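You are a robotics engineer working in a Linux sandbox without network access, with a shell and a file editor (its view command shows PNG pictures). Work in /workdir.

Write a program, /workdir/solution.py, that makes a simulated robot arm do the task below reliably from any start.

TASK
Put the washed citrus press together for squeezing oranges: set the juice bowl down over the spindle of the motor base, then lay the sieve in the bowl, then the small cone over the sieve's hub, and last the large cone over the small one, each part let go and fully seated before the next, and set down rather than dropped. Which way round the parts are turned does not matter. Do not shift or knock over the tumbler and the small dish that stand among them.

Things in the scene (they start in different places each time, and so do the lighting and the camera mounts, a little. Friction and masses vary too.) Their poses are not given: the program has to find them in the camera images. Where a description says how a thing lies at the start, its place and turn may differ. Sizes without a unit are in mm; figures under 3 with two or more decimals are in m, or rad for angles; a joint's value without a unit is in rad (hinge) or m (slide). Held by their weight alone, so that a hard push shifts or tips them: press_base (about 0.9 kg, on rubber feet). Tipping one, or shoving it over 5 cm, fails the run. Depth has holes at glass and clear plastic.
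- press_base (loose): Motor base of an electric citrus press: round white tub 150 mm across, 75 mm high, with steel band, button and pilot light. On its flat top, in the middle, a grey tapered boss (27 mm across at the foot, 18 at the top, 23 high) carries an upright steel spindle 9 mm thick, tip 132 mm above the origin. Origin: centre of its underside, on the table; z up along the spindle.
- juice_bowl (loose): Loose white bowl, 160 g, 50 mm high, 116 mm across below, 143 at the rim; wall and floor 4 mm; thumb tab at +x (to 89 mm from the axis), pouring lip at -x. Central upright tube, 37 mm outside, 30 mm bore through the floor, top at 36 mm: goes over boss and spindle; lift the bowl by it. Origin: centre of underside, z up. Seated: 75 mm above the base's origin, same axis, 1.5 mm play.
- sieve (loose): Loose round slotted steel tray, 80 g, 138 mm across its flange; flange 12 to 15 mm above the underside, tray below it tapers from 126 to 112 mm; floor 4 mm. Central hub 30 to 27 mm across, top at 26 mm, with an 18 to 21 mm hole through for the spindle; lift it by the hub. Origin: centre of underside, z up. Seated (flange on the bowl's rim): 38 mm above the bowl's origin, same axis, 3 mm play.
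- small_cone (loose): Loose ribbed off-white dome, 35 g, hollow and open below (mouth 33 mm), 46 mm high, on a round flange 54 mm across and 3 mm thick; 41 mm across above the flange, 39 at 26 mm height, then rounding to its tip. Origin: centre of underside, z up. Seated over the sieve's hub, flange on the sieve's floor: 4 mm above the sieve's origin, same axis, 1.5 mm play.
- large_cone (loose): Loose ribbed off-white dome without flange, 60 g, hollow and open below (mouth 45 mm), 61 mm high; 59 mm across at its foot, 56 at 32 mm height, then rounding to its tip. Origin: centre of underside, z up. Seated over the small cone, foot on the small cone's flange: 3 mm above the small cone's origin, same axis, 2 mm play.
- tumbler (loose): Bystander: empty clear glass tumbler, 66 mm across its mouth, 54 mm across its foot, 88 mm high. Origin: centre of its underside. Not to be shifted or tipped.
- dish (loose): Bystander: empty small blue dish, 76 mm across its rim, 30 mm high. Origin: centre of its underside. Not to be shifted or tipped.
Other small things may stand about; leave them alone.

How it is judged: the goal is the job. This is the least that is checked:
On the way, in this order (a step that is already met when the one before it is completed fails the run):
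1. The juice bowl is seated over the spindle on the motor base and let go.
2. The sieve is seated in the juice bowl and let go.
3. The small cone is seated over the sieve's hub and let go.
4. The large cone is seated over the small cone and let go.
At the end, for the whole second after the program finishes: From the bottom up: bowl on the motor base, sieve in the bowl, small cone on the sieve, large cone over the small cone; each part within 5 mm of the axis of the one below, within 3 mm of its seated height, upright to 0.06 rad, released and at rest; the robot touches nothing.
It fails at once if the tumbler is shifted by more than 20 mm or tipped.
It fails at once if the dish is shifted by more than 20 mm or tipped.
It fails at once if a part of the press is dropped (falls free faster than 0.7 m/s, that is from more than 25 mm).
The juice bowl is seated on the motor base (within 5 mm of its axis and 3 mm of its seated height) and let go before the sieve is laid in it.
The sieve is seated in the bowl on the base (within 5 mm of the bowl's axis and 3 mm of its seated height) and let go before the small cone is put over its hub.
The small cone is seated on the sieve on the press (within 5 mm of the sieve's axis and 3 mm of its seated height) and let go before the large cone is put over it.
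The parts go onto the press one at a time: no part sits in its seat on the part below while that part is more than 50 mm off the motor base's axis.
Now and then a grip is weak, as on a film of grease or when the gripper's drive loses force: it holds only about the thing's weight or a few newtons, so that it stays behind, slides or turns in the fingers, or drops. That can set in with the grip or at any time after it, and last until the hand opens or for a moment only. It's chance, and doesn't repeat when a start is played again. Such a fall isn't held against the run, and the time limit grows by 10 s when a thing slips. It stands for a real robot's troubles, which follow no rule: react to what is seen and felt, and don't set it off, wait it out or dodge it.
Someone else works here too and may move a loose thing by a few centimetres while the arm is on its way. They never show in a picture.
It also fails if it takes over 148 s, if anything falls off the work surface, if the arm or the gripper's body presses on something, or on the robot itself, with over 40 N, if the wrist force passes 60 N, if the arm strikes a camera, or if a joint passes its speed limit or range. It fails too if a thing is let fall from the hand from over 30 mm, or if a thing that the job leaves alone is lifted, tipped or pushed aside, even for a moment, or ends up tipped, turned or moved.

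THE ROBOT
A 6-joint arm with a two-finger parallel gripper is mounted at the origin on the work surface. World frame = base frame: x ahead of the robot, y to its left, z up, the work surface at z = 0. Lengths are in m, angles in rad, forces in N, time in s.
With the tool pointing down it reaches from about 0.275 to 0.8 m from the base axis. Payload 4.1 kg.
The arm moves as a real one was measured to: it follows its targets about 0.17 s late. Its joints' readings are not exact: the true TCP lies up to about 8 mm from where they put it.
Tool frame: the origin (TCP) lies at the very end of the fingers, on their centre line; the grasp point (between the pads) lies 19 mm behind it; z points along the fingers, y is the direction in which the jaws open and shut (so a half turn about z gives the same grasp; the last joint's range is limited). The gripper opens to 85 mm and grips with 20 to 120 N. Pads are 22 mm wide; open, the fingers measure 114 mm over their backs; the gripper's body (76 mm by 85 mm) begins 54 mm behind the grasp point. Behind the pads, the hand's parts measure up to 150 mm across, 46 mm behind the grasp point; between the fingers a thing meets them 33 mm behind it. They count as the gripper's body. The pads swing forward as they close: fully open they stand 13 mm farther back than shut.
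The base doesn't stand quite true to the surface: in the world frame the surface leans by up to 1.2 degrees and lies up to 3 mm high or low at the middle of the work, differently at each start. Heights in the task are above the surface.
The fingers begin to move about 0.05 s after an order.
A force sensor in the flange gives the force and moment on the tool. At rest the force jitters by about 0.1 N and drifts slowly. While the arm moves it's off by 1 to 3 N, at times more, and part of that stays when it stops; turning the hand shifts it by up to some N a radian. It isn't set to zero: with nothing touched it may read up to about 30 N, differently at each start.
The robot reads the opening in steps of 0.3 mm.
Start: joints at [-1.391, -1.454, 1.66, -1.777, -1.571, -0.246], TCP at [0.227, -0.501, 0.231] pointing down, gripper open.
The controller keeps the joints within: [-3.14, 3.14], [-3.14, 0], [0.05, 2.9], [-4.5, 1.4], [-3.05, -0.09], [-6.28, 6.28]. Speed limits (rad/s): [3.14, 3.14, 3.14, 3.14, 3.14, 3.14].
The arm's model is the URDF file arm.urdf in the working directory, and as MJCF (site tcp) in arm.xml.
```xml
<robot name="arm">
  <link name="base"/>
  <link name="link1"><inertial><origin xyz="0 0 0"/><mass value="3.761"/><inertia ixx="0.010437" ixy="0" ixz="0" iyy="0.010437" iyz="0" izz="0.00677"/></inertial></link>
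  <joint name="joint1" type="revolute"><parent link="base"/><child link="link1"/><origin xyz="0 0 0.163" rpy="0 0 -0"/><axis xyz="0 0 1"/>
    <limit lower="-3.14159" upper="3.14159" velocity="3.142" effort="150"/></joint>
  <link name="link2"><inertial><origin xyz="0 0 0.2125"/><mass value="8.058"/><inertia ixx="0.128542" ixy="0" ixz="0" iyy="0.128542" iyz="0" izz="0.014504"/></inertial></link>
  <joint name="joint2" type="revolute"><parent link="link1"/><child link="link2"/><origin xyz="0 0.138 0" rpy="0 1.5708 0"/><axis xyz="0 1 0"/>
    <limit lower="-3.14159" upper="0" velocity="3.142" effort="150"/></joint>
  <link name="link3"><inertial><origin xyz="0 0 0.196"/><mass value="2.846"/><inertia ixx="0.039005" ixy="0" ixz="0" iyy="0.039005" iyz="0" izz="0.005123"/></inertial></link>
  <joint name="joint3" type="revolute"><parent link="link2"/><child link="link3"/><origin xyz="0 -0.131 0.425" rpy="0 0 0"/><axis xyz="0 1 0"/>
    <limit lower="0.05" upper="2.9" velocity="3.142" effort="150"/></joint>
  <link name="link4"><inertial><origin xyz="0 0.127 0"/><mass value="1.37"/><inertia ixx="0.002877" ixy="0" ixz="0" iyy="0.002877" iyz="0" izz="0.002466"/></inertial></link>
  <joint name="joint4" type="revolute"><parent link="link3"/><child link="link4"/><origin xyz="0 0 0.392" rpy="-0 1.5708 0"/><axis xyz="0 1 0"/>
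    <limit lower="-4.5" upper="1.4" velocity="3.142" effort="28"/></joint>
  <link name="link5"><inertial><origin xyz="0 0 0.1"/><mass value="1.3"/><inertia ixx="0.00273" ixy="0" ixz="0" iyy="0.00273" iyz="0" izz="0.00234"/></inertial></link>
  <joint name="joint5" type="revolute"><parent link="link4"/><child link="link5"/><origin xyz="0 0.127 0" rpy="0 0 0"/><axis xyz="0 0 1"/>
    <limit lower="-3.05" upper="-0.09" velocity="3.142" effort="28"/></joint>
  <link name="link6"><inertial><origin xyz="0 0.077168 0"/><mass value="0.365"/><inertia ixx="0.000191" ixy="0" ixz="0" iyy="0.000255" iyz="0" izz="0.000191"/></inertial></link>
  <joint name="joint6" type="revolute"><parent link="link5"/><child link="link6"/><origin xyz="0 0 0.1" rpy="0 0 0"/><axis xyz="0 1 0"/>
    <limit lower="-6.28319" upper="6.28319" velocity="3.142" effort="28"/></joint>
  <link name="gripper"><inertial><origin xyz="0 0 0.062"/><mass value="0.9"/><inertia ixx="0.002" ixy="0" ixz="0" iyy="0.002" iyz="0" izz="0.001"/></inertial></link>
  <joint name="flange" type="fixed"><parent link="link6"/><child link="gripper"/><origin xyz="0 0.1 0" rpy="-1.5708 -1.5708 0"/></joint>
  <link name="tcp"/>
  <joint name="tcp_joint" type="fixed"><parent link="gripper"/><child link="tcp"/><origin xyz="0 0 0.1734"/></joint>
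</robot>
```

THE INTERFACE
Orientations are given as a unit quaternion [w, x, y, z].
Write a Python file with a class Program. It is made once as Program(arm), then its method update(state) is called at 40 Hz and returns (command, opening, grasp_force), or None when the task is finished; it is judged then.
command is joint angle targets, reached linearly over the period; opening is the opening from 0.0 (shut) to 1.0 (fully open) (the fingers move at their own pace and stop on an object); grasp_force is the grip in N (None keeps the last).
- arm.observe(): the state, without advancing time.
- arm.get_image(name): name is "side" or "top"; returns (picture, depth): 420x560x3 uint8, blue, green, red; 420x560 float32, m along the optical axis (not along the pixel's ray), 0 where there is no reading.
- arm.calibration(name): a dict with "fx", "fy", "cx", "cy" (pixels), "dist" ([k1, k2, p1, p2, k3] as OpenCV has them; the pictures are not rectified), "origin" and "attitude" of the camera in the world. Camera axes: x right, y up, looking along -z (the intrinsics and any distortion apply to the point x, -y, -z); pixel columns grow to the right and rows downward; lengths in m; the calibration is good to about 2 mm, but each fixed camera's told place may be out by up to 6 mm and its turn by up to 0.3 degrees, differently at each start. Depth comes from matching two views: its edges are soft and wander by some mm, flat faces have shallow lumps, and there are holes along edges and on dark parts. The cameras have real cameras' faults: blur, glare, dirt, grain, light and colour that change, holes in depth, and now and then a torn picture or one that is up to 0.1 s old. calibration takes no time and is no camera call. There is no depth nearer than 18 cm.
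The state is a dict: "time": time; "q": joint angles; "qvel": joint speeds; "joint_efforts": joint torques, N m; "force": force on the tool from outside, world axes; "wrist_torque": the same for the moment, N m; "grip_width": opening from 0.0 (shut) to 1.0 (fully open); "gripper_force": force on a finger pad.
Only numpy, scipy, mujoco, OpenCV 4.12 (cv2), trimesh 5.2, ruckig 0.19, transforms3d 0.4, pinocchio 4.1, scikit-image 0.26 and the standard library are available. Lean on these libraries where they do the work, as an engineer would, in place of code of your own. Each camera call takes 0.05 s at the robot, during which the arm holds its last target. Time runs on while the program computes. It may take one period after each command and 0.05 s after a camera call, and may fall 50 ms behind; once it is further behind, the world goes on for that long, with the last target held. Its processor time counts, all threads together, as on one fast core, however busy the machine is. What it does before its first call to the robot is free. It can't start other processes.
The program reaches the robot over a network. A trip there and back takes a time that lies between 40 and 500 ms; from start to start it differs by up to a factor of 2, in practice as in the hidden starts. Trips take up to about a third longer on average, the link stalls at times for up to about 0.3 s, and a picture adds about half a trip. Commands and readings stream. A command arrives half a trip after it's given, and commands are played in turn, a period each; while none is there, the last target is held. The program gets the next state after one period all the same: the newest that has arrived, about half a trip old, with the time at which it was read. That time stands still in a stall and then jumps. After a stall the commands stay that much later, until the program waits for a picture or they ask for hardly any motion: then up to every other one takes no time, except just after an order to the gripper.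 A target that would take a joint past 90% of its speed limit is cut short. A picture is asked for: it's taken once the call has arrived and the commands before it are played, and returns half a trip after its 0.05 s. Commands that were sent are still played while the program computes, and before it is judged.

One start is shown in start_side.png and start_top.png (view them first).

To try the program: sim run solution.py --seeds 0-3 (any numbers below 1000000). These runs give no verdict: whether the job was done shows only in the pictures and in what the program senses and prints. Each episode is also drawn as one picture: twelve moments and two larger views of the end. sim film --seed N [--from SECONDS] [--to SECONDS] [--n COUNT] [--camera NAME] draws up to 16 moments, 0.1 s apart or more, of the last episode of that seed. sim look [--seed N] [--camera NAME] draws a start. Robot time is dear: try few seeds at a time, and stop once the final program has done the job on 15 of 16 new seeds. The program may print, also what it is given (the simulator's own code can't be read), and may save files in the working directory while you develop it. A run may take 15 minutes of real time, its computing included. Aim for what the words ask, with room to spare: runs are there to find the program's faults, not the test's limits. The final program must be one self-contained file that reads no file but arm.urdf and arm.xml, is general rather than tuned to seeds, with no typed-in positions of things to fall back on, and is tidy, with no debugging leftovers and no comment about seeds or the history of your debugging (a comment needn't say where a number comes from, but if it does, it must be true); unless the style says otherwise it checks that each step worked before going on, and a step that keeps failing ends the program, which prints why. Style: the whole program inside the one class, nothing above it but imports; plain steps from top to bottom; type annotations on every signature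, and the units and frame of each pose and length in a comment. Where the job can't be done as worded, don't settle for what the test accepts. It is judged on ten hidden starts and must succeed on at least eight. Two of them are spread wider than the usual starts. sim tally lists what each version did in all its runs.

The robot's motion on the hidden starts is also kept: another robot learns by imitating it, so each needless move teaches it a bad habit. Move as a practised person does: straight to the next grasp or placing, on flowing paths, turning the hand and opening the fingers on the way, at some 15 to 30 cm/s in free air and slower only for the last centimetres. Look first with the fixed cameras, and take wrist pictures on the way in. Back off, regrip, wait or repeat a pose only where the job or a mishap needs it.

View /workdir/start_side.png

View /workdir/start_top.png

```bash
cd /workdir; ls -la; cat arm.xml; sim --help; nproc; python3 -V
```

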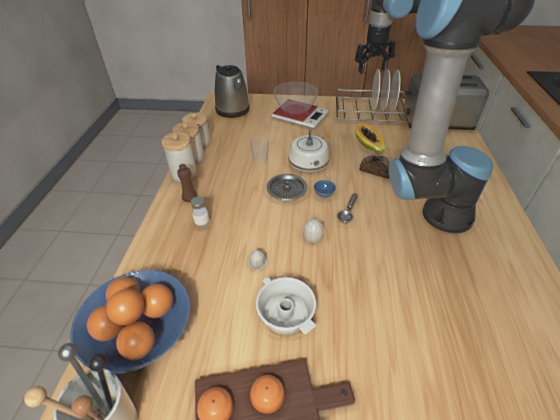

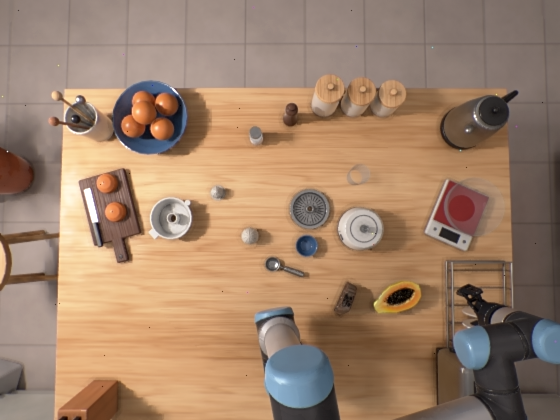

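```text
total 580
drwxr-xr-x  3 agent agent   4096 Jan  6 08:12 .
drwxr-xr-x 23 root  root    4096 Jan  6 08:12 ..
-rw-r--r--  1 agent agent   2853 Jan  1  1970 arm.urdf
-rw-r--r--  1 agent agent   1908 Jan  1  1970 arm.xml
drwxr-xr-x  2 agent agent   4096 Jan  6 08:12 pics
-rw-r--r--  1 agent agent 311485 Jan  1  1970 start_side.png
-rw-r--r--  1 agent agent 254412 Jan  1  1970 start_top.png
<mujoco model="arm">
  <compiler angle="radian" eulerseq="XYZ"/>
  <worldbody>
    <body name="link1" pos="0 0 0.163" euler="0 0 -0">
      <joint name="joint1" axis="0 0 1" range="-3.14159 3.14159" armature="2.92"/>
      <inertial pos="0 0 0" mass="3.761" fullinertia="0.010437 0.010437 0.00677 0 0 0"/>
      <body name="link2" pos="0 0.138 0" euler="0 1.5708 0">
        <joint name="joint2" axis="0 1 0" range="-3.14159 0" armature="2.92"/>
        <inertial pos="0 0 0.2125" mass="8.058" fullinertia="0.128542 0.128542 0.014504 0 0 0"/>
        <body name="link3" pos="0 -0.131 0.425" euler="0 0 0">
          <joint name="joint3" axis="0 1 0" range="0.05 2.9" armature="2.59"/>
          <inertial pos="0 0 0.196" mass="2.846" fullinertia="0.039005 0.039005 0.005123 0 0 0"/>
          <body name="link4" pos="0 0 0.392" euler="-0 1.5708 0">
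            <joint name="joint4" axis="0 1 0" range="-4.5 1.4" armature="0.302"/>
            <inertial pos="0 0.127 0" mass="1.37" fullinertia="0.002877 0.002877 0.002466 0 0 0"/>
            <body name="link5" pos="0 0.127 0" euler="0 0 0">
              <joint name="joint5" axis="0 0 1" range="-3.05 -0.09" armature="0.297"/>
              <inertial pos="0 0 0.1" mass="1.3" fullinertia="0.00273 0.00273 0.00234 0 0 0"/>
              <body name="link6" pos="0 0 0.1" euler="0 0 0">
                <joint name="joint6" axis="0 1 0" range="-6.28319 6.28319" armature="0.292"/>
                <inertial pos="0 0.077168 0" mass="0.365" fullinertia="0.000191 0.000255 0.000191 0 0 0"/>
                <body name="gripper" pos="0 0.1 0" euler="-1.5708 -1.5708 0">
                  <inertial pos="0 0 0.062" mass="0.9" diaginertia="0.002 0.002 0.001"/>
                  <site name="tcp" pos="0 0 0.1734"/>
                </body>
              </body>
            </body>
          </body>
        </body>
      </body>
    </body>
  </worldbody>
</mujoco>usage: sim [-h] {run,look,film,tally} ...

positional arguments:
  {run,look,film,tally}

options:
  -h, --help            show this help message and exit
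4
Python 3.13.15
```

```bash
cd /workdir; sim run -h; sim look -h; sim film -h; sim tally -h; ls pics; cat > grab.py <<'E'
import numpy as np, pickle, time
class Program:
    def __init__(self, arm):
        self.arm=arm
        d={'cal':{n:arm.calibration(n) for n in('top','side')},'st':arm.observe()}
        for n in ('top','side'):
            d[n]=[]
        for i in range(3):
            for n in ('top','side'):
                d[n].append(arm.get_image(n)); print(arm.observe()['time'])
        print(d['cal'],d['st'])
        import os,glob
        os.makedirs('data',exist_ok=True)
        pickle.dump(d,open('data/g%d.pkl'%len(glob.glob('data/g*.pkl')),'wb'))
    def update(self,s):
        return None
E
time sim run grab.py --seeds 0
```

```text
usage: sim run [-h] [--seeds SEEDS] [--film] program

positional arguments:
  program

options:
  -h, --help     show this help message and exit
  --seeds SEEDS
  --film
usage: sim look [-h] [--seed SEED] [--camera CAMERA]

options:
  -h, --help       show this help message and exit
  --seed SEED
  --camera CAMERA
usage: sim film [-h] [--seed SEED] [--from START] [--to STOP] [--n N]
                [--camera CAMERA]

options:
  -h, --help       show this help message and exit
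  --seed SEED
  --from START
  --to STOP
  --n N
  --camera CAMERA
usage: sim tally [-h] [program]

positional arguments:
  program

options:
  -h, --help  show this help message and exit
seed 0: ran (2.68 s)
  peaks (forces smoothed over 0.04 s; joint_speed as a share of its limit): {'wrist_N': 0.02, 'joint_speed': 0.0}
  printed:
    0.1667
    0.4
    0.625
    0.8583
    1.0833
    1.3167
    {'top': {'fx': 344.45250000000004, 'fy': 343.56, 'cx': 272.12375, 'cy': 211.46875, 'dist': array([-0.05142,  0.05377, -0.00019,  0.00067, -0.01749]), 'origin': array([0.42148965, 0.0021181 , 1.17505256]), 'attitude': array([-0.70371486, -0.03331156,  0.02717638,  0.70918064])}, 'side': {'fx': 363.1891666666667, 'fy': 363.1891666666667, 'cx': 279.5, 'cy': 209.5, 'dist': array([-0.,  0.,  0.,  0.,  0.]), 'origin': array([0.45642725, 0.86245214, 0.79842932]), 'attitude': array([-0.04354137, -0.01094104,  0.40790914,  0.91191808])}} {'time': 0.0, 'q': array([-1.391112, -1.4535  ,  1.660008, -1.777296, -1.5708  , -0.24612 ]), 'qvel': array([ 0.00087604, -0.00046312, -0.00145032, -0.00117783, -0.00119103,
           -0.00034312]), 'joint_efforts': array([-2.06103906e-01, -2.76916624e+01, -2.26804453e+01, -2.52424289e+00,
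           -6.04948518e-03,  3.64032270e-03]), 'force': array([  6.01079852,  11.40806561, -19.09927943]), 'wrist_torque': array([ 0.35660106, -0.02541697,  0.09759841]), 'gripper_force': 0.0, 'grip_width': 1.0010772833723653}
1 run

real	0m5.903s
user	0m0.028s
sys	0m0.000s
```

```bash
cd /workdir; for s in 1 2 3 4 5 6 7 8 9 10 11; do sim run grab.py --seeds $s | head -1; done; ls data pics; cat > v.py <<'E'
import pickle,cv2,numpy as np
ims=[];
for i in range(12):
    d=pickle.load(open(f'data/g{i}.pkl','rb')); ims.append(d['top'][0][0][60:360])
    print(d['cal']['top']['origin'],d['cal']['side']['origin'],d['cal']['top']['fx'],d['cal']['side']['fx'])
cv2.imwrite('o.png',np.vstack([np.hstack(ims[i:i+3]) for i in range(0,12,3)]))
d=pickle.load(open('data/g0.pkl','rb'))
rows=[]
for n,box in(('top',(150,290,130,410)),('side',(110,350,210,380))):
    im,dp=d[n][0]
    a,b,c,e=box
    dd=dp[a:b,c:e]; lo,hi=np.percentile(dd[dd>0],[0.5,99.5])
    col=cv2.applyColorMap(np.clip((dd-lo)/(hi-lo)*255,0,255).astype('uint8'),cv2.COLORMAP_TURBO); col[dd==0]=0
    cv2.imwrite(f'o_{n}.png',cv2.resize((np.vstack if n=='top' else np.hstack)([im[a:b,c:e],col]),None,fx=4,fy=4,interpolation=cv2.INTER_NEAREST))
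E
python3 v.py
```

View /workdir/o.png

View /workdir/o_top.png

View /workdir/o_side.png

```text
seed 1: ran (2.57 s)
seed 2: ran (2.33 s)
seed 3: ran (2.7 s)
seed 4: ran (2.61 s)
seed 5: ran (2.63 s)
seed 6: ran (2.55 s)
seed 7: ran (2.43 s)
seed 8: ran (2.7 s)
seed 9: ran (2.7 s)
seed 10: ran (2.24 s)
seed 11: ran (2.38 s)
data:
g0.pkl
g1.pkl
g10.pkl
g11.pkl
g2.pkl
g3.pkl
g4.pkl
g5.pkl
g6.pkl
g7.pkl
g8.pkl
g9.pkl

pics:
[0.42148965 0.0021181  1.17505256] [0.45642725 0.86245214 0.79842932] 344.45250000000004 363.1891666666667
[0.42336513 0.02708172 1.19505877] [0.4689822  0.88649467 0.8004941 ] 344.45250000000004 363.1891666666667
[0.41079088 0.02609746 1.19808866] [0.44908777 0.87806    0.83365264] 344.45250000000004 363.1891666666667
[0.40426408 0.01903435 1.19553111] [0.42006596 0.8906096  0.78804295] 344.45250000000004 363.1891666666667
[0.41873139 0.01690157 1.20114752] [0.48094976 0.86135475 0.81574817] 344.45250000000004 363.1891666666667
[0.41396912 0.01726348 1.1838687 ] [0.43905105 0.86833519 0.82001877] 344.45250000000004 363.1891666666667
[0.45764424 0.00748147 1.19027486] [0.46775418 0.86905608 0.80565933] 344.45250000000004 363.1891666666667
[ 0.38933947 -0.00278241  1.17763865] [0.43009104 0.8538059  0.82105625] 344.45250000000004 363.1891666666667
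[0.44381106 0.03621543 1.18966635] [0.47649487 0.87431327 0.8235401 ] 344.45250000000004 363.1891666666667
[0.43006051 0.03363708 1.1986654 ] [0.48009973 0.89357389 0.80254848] 344.45250000000004 363.1891666666667
[0.45677359 0.00691401 1.20613756] [0.48451177 0.88384251 0.83385643] 344.45250000000004 363.1891666666667
[0.4011984  0.02551609 1.20061918] [0.45650074 0.87461196 0.82022262] 344.45250000000004 363.1891666666667
```

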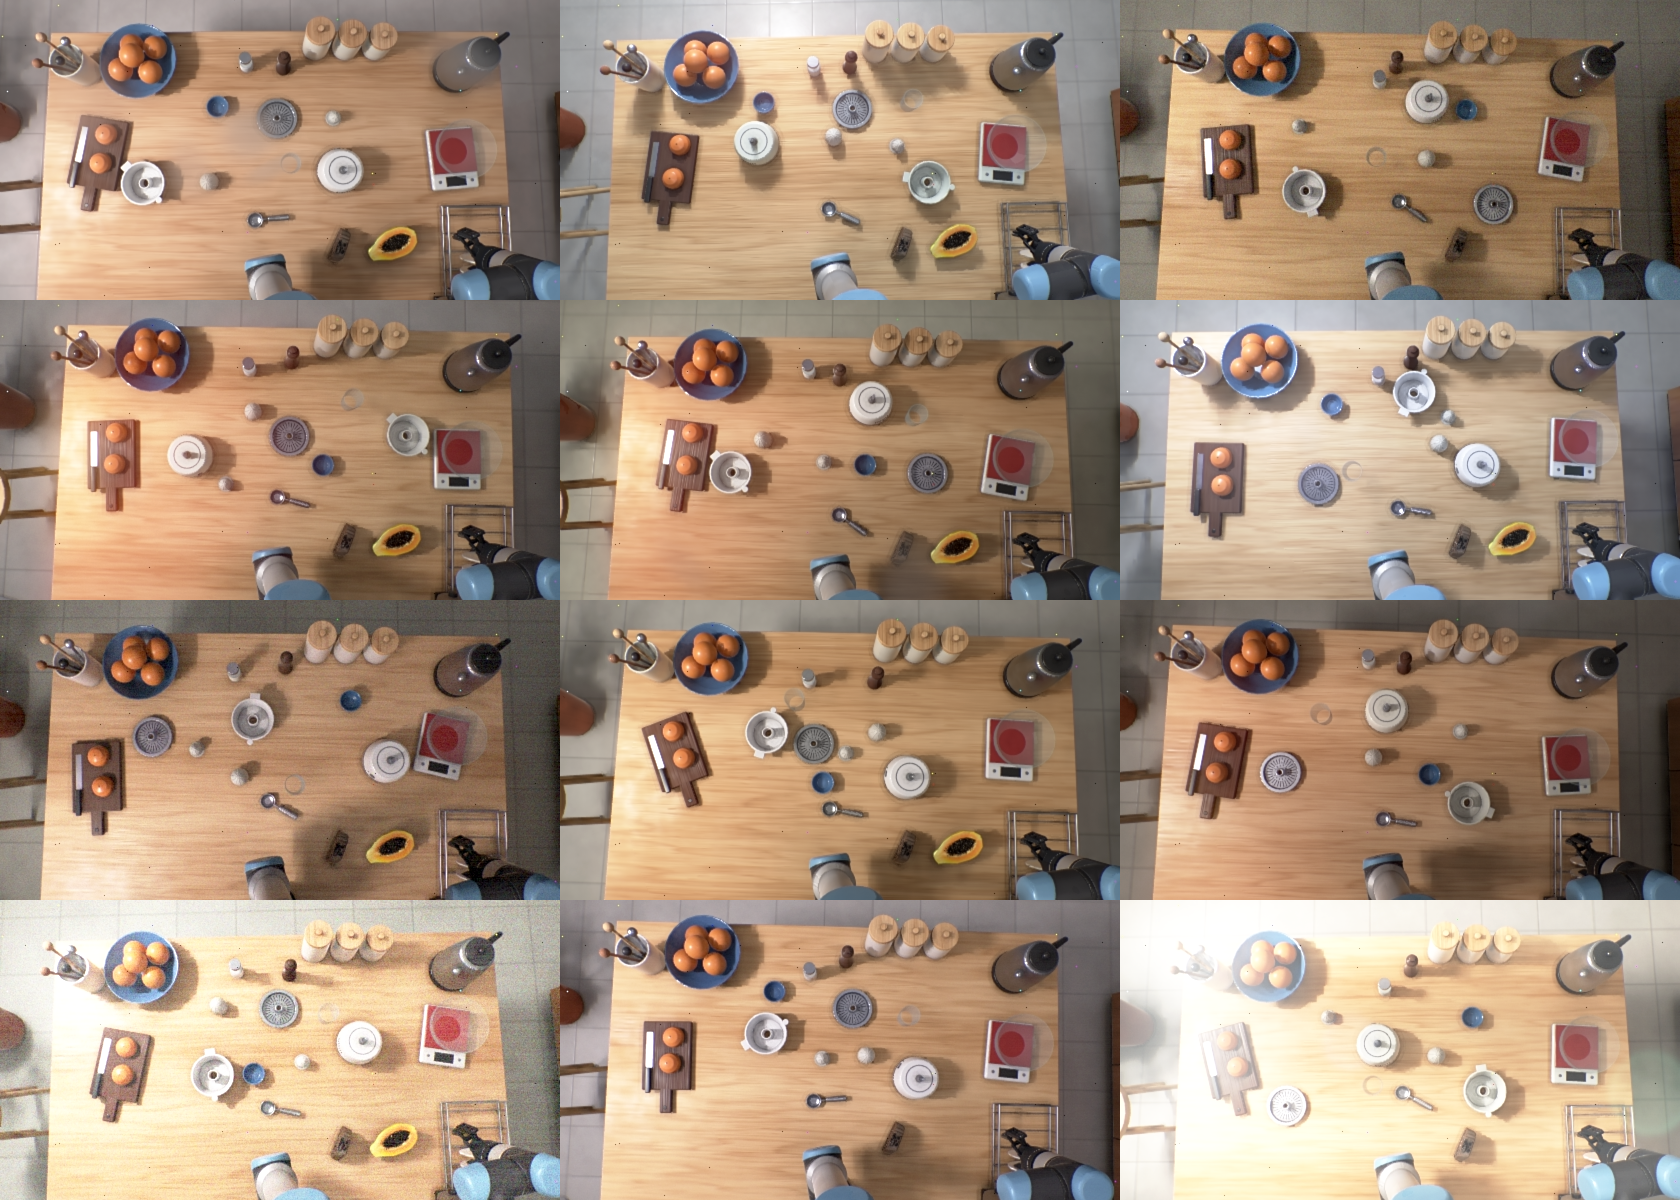

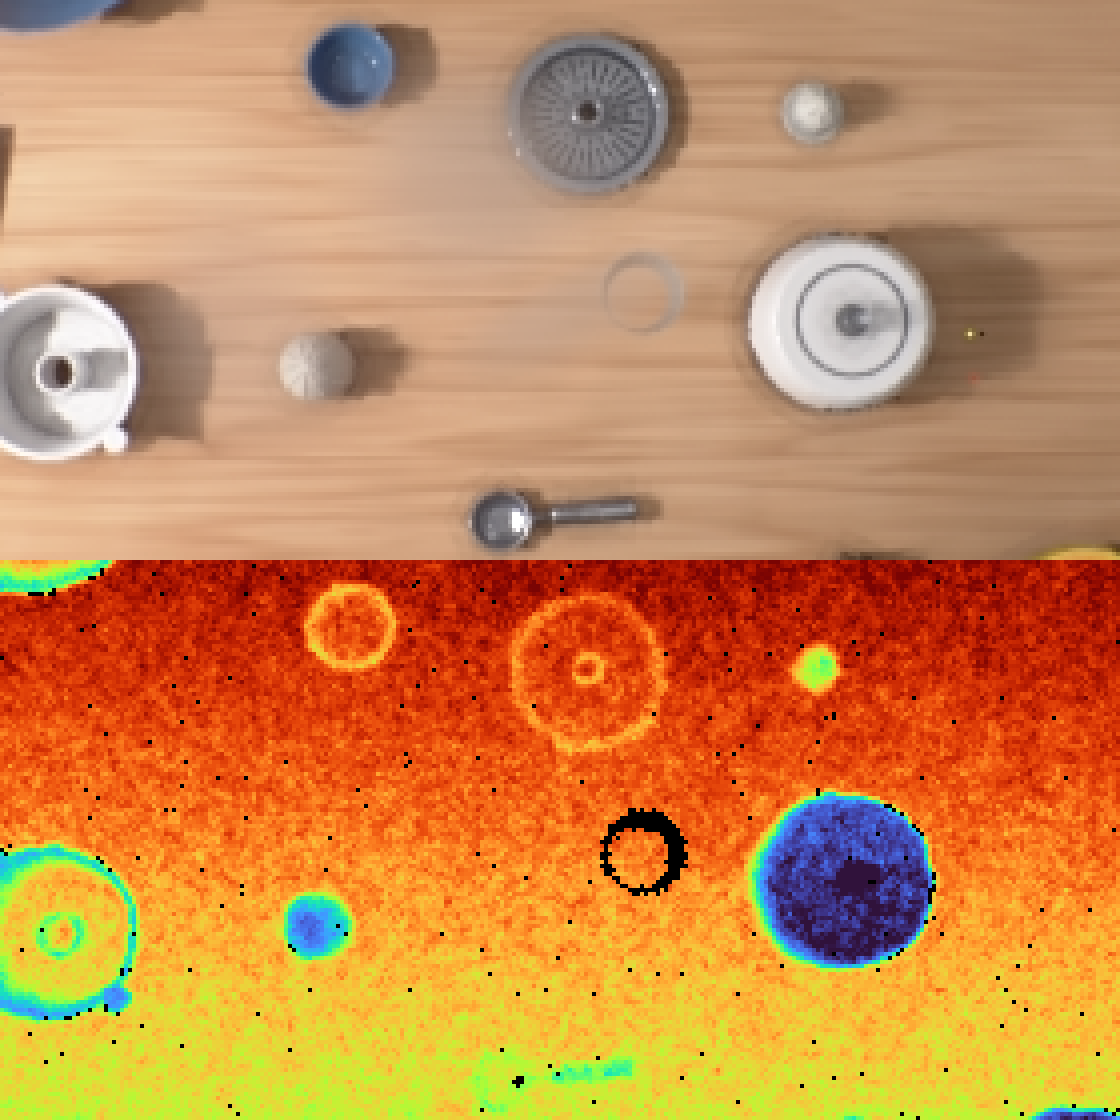

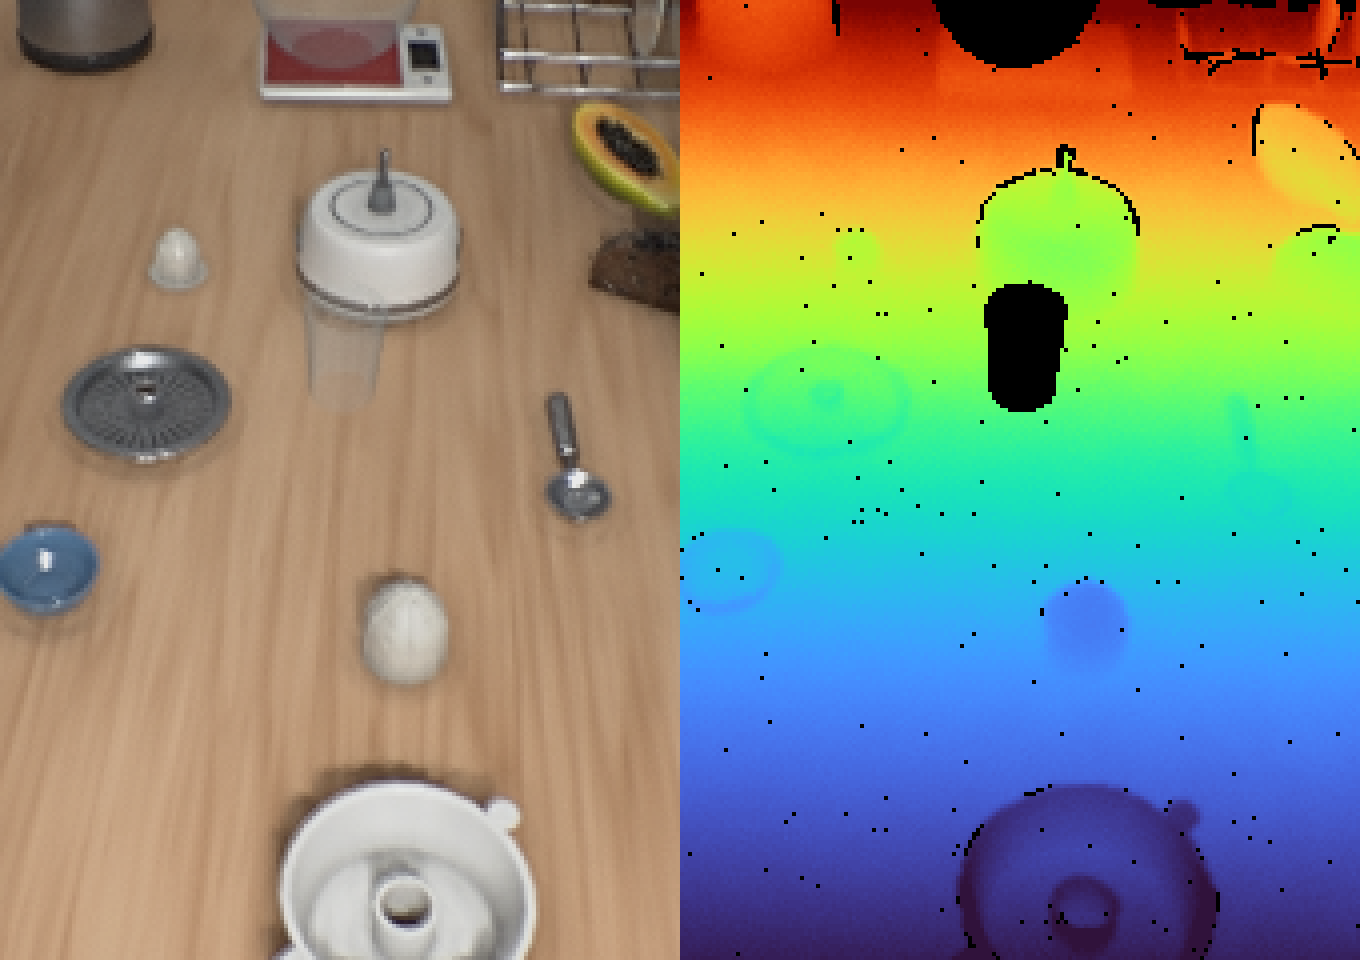

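```bash
cd /workdir; cat > cam.py <<'E'
import numpy as np,cv2,pickle
from transforms3d.quaternions import quat2mat
def rays(c):
    K=np.array([[c['fx'],0,c['cx']],[0,c['fy'],c['cy']],[0,0,1]])
    u,v=np.meshgrid(np.arange(560.),np.arange(420.))
    p=cv2.undistortPoints(np.stack([u,v],-1).reshape(-1,1,2),K,np.array(c['dist'])).reshape(420,560,2)
    return np.stack([p[...,0],-p[...,1],-np.ones_like(u)],-1)@quat2mat(c['attitude']).T
def cloud(c,d): return c['origin']+rays(c)*d[...,None]
def plane(P,d):
    m=(d>0)&(P[...,0]>.2)&(P[...,0]<.8)&(abs(P[...,1])<.55)&(abs(P[...,2])<.03)
    Q=P[m];A=np.c_[Q[:,0]-.5,Q[:,1],np.ones(len(Q))];k=np.ones(len(Q),bool)
    for t in(.015,.008,.006,.006):
        w=np.linalg.lstsq(A[k],Q[k,2],rcond=None)[0];k=abs(A@w-Q[:,2])<t
    return w
def height(P,w): return P[...,2]-(w[0]*(P[...,0]-.5)+w[1]*P[...,1]+w[2])
def col(h,lo,hi,m=None):
    c=cv2.applyColorMap(np.clip((h-lo)/(hi-lo)*255,0,255).astype('uint8'),cv2.COLORMAP_TURBO)
    if m is not None:c[~m]=0
    return c
E
cat > v.py <<'E'
from cam import *
out=[]
for i in range(12):
    d=pickle.load(open(f'data/g{i}.pkl','rb'));s='';row=[]
    for n in('top','side'):
        H=[]
        for im,dp in d[n]:
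            P=cloud(d['cal'][n],dp);w=plane(P,dp);H.append(np.where(dp>0,height(P,w),np.nan))
        m=(P[...,0]>.2)&(P[...,0]<.8)&(abs(P[...,1])<.55)&(abs(np.mean(H,0))<.008)
        s+=f"{n} {np.round(w*1e3,1)} sd {np.std(H[0][m])*1e3:.2f} tmp {np.std((H[0]-H[1])[m])*707:.2f} mean {np.std(np.mean(H,0)[m])*1e3:.2f} | "
        h=np.nan_to_num(H[0]); h2=np.nan_to_num(H[1])
        row+=[col(cv2.GaussianBlur(h,(0,0),2),-.005,.005),col(cv2.GaussianBlur(h-h2,(0,0),2),-.005,.005)]
    print(s)
    if i in(0,6,11):out.append(np.hstack(row))
cv2.imwrite('o.png',np.vstack(out))
E
python3 v.py; sim look --seed 0 --camera foo
```

View /workdir/o.png

```text
top [-1.3 12.8  5.2] sd 3.66 tmp 3.46 mean 2.34 | side [-5.3 14.  -0.7] sd 2.15 tmp 1.61 mean 1.73 | 
top [-18.2   3.8   0.2] sd 3.80 tmp 3.60 mean 2.40 | side [-18.8  -2.1  -2. ] sd 2.08 tmp 1.64 mean 1.63 | 
top [ 5.7 14.3 -1.3] sd 3.79 tmp 3.62 mean 2.42 | side [ 8.1 15.8 -6.1] sd 2.15 tmp 1.71 mean 1.66 | 
top [18.9  2.2 -0.9] sd 3.82 tmp 3.61 mean 2.39 | side [20.2  0.3  0.6] sd 2.05 tmp 1.63 mean 1.59 | 
top [-13.8  -3.5  -4.2] sd 3.81 tmp 3.63 mean 2.44 | side [-14.6  -0.7  -2. ] sd 2.17 tmp 1.68 mean 1.71 | 
top [-1.  18.  -2.6] sd 3.76 tmp 3.58 mean 2.37 | side [-0.4 19.5 -5.9] sd 2.18 tmp 1.69 mean 1.70 | 
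top [-13.4  -0.6   2. ] sd 3.75 tmp 3.52 mean 2.39 | side [-10.2   2.7   5. ] sd 2.17 tmp 1.62 mean 1.75 | 
top [12.7 15.7 -0.4] sd 3.68 tmp 3.51 mean 2.37 | side [ 9.6 15.9  2. ] sd 2.15 tmp 1.64 mean 1.69 | 
top [-7.8 -1.4  3.2] sd 3.76 tmp 3.56 mean 2.37 | side [-9.7 -3.9  2. ] sd 2.21 tmp 1.69 mean 1.73 | 
top [-12.9  -7.3   0.9] sd 3.78 tmp 3.61 mean 2.43 | side [-16.3  -2.9 -10.8] sd 2.22 tmp 1.70 mean 1.71 | 
top [-14.4  11.6   2.3] sd 3.85 tmp 3.61 mean 2.45 | side [-16.4  11.5  -0.1] sd 2.22 tmp 1.71 mean 1.70 | 
top [ 3.7 -7.1 -4.5] sd 3.89 tmp 3.63 mean 2.46 | side [ 6.6 -4.9 -2.7] sd 2.20 tmp 1.70 mean 1.70 | 
refused: cameras: side, top
```

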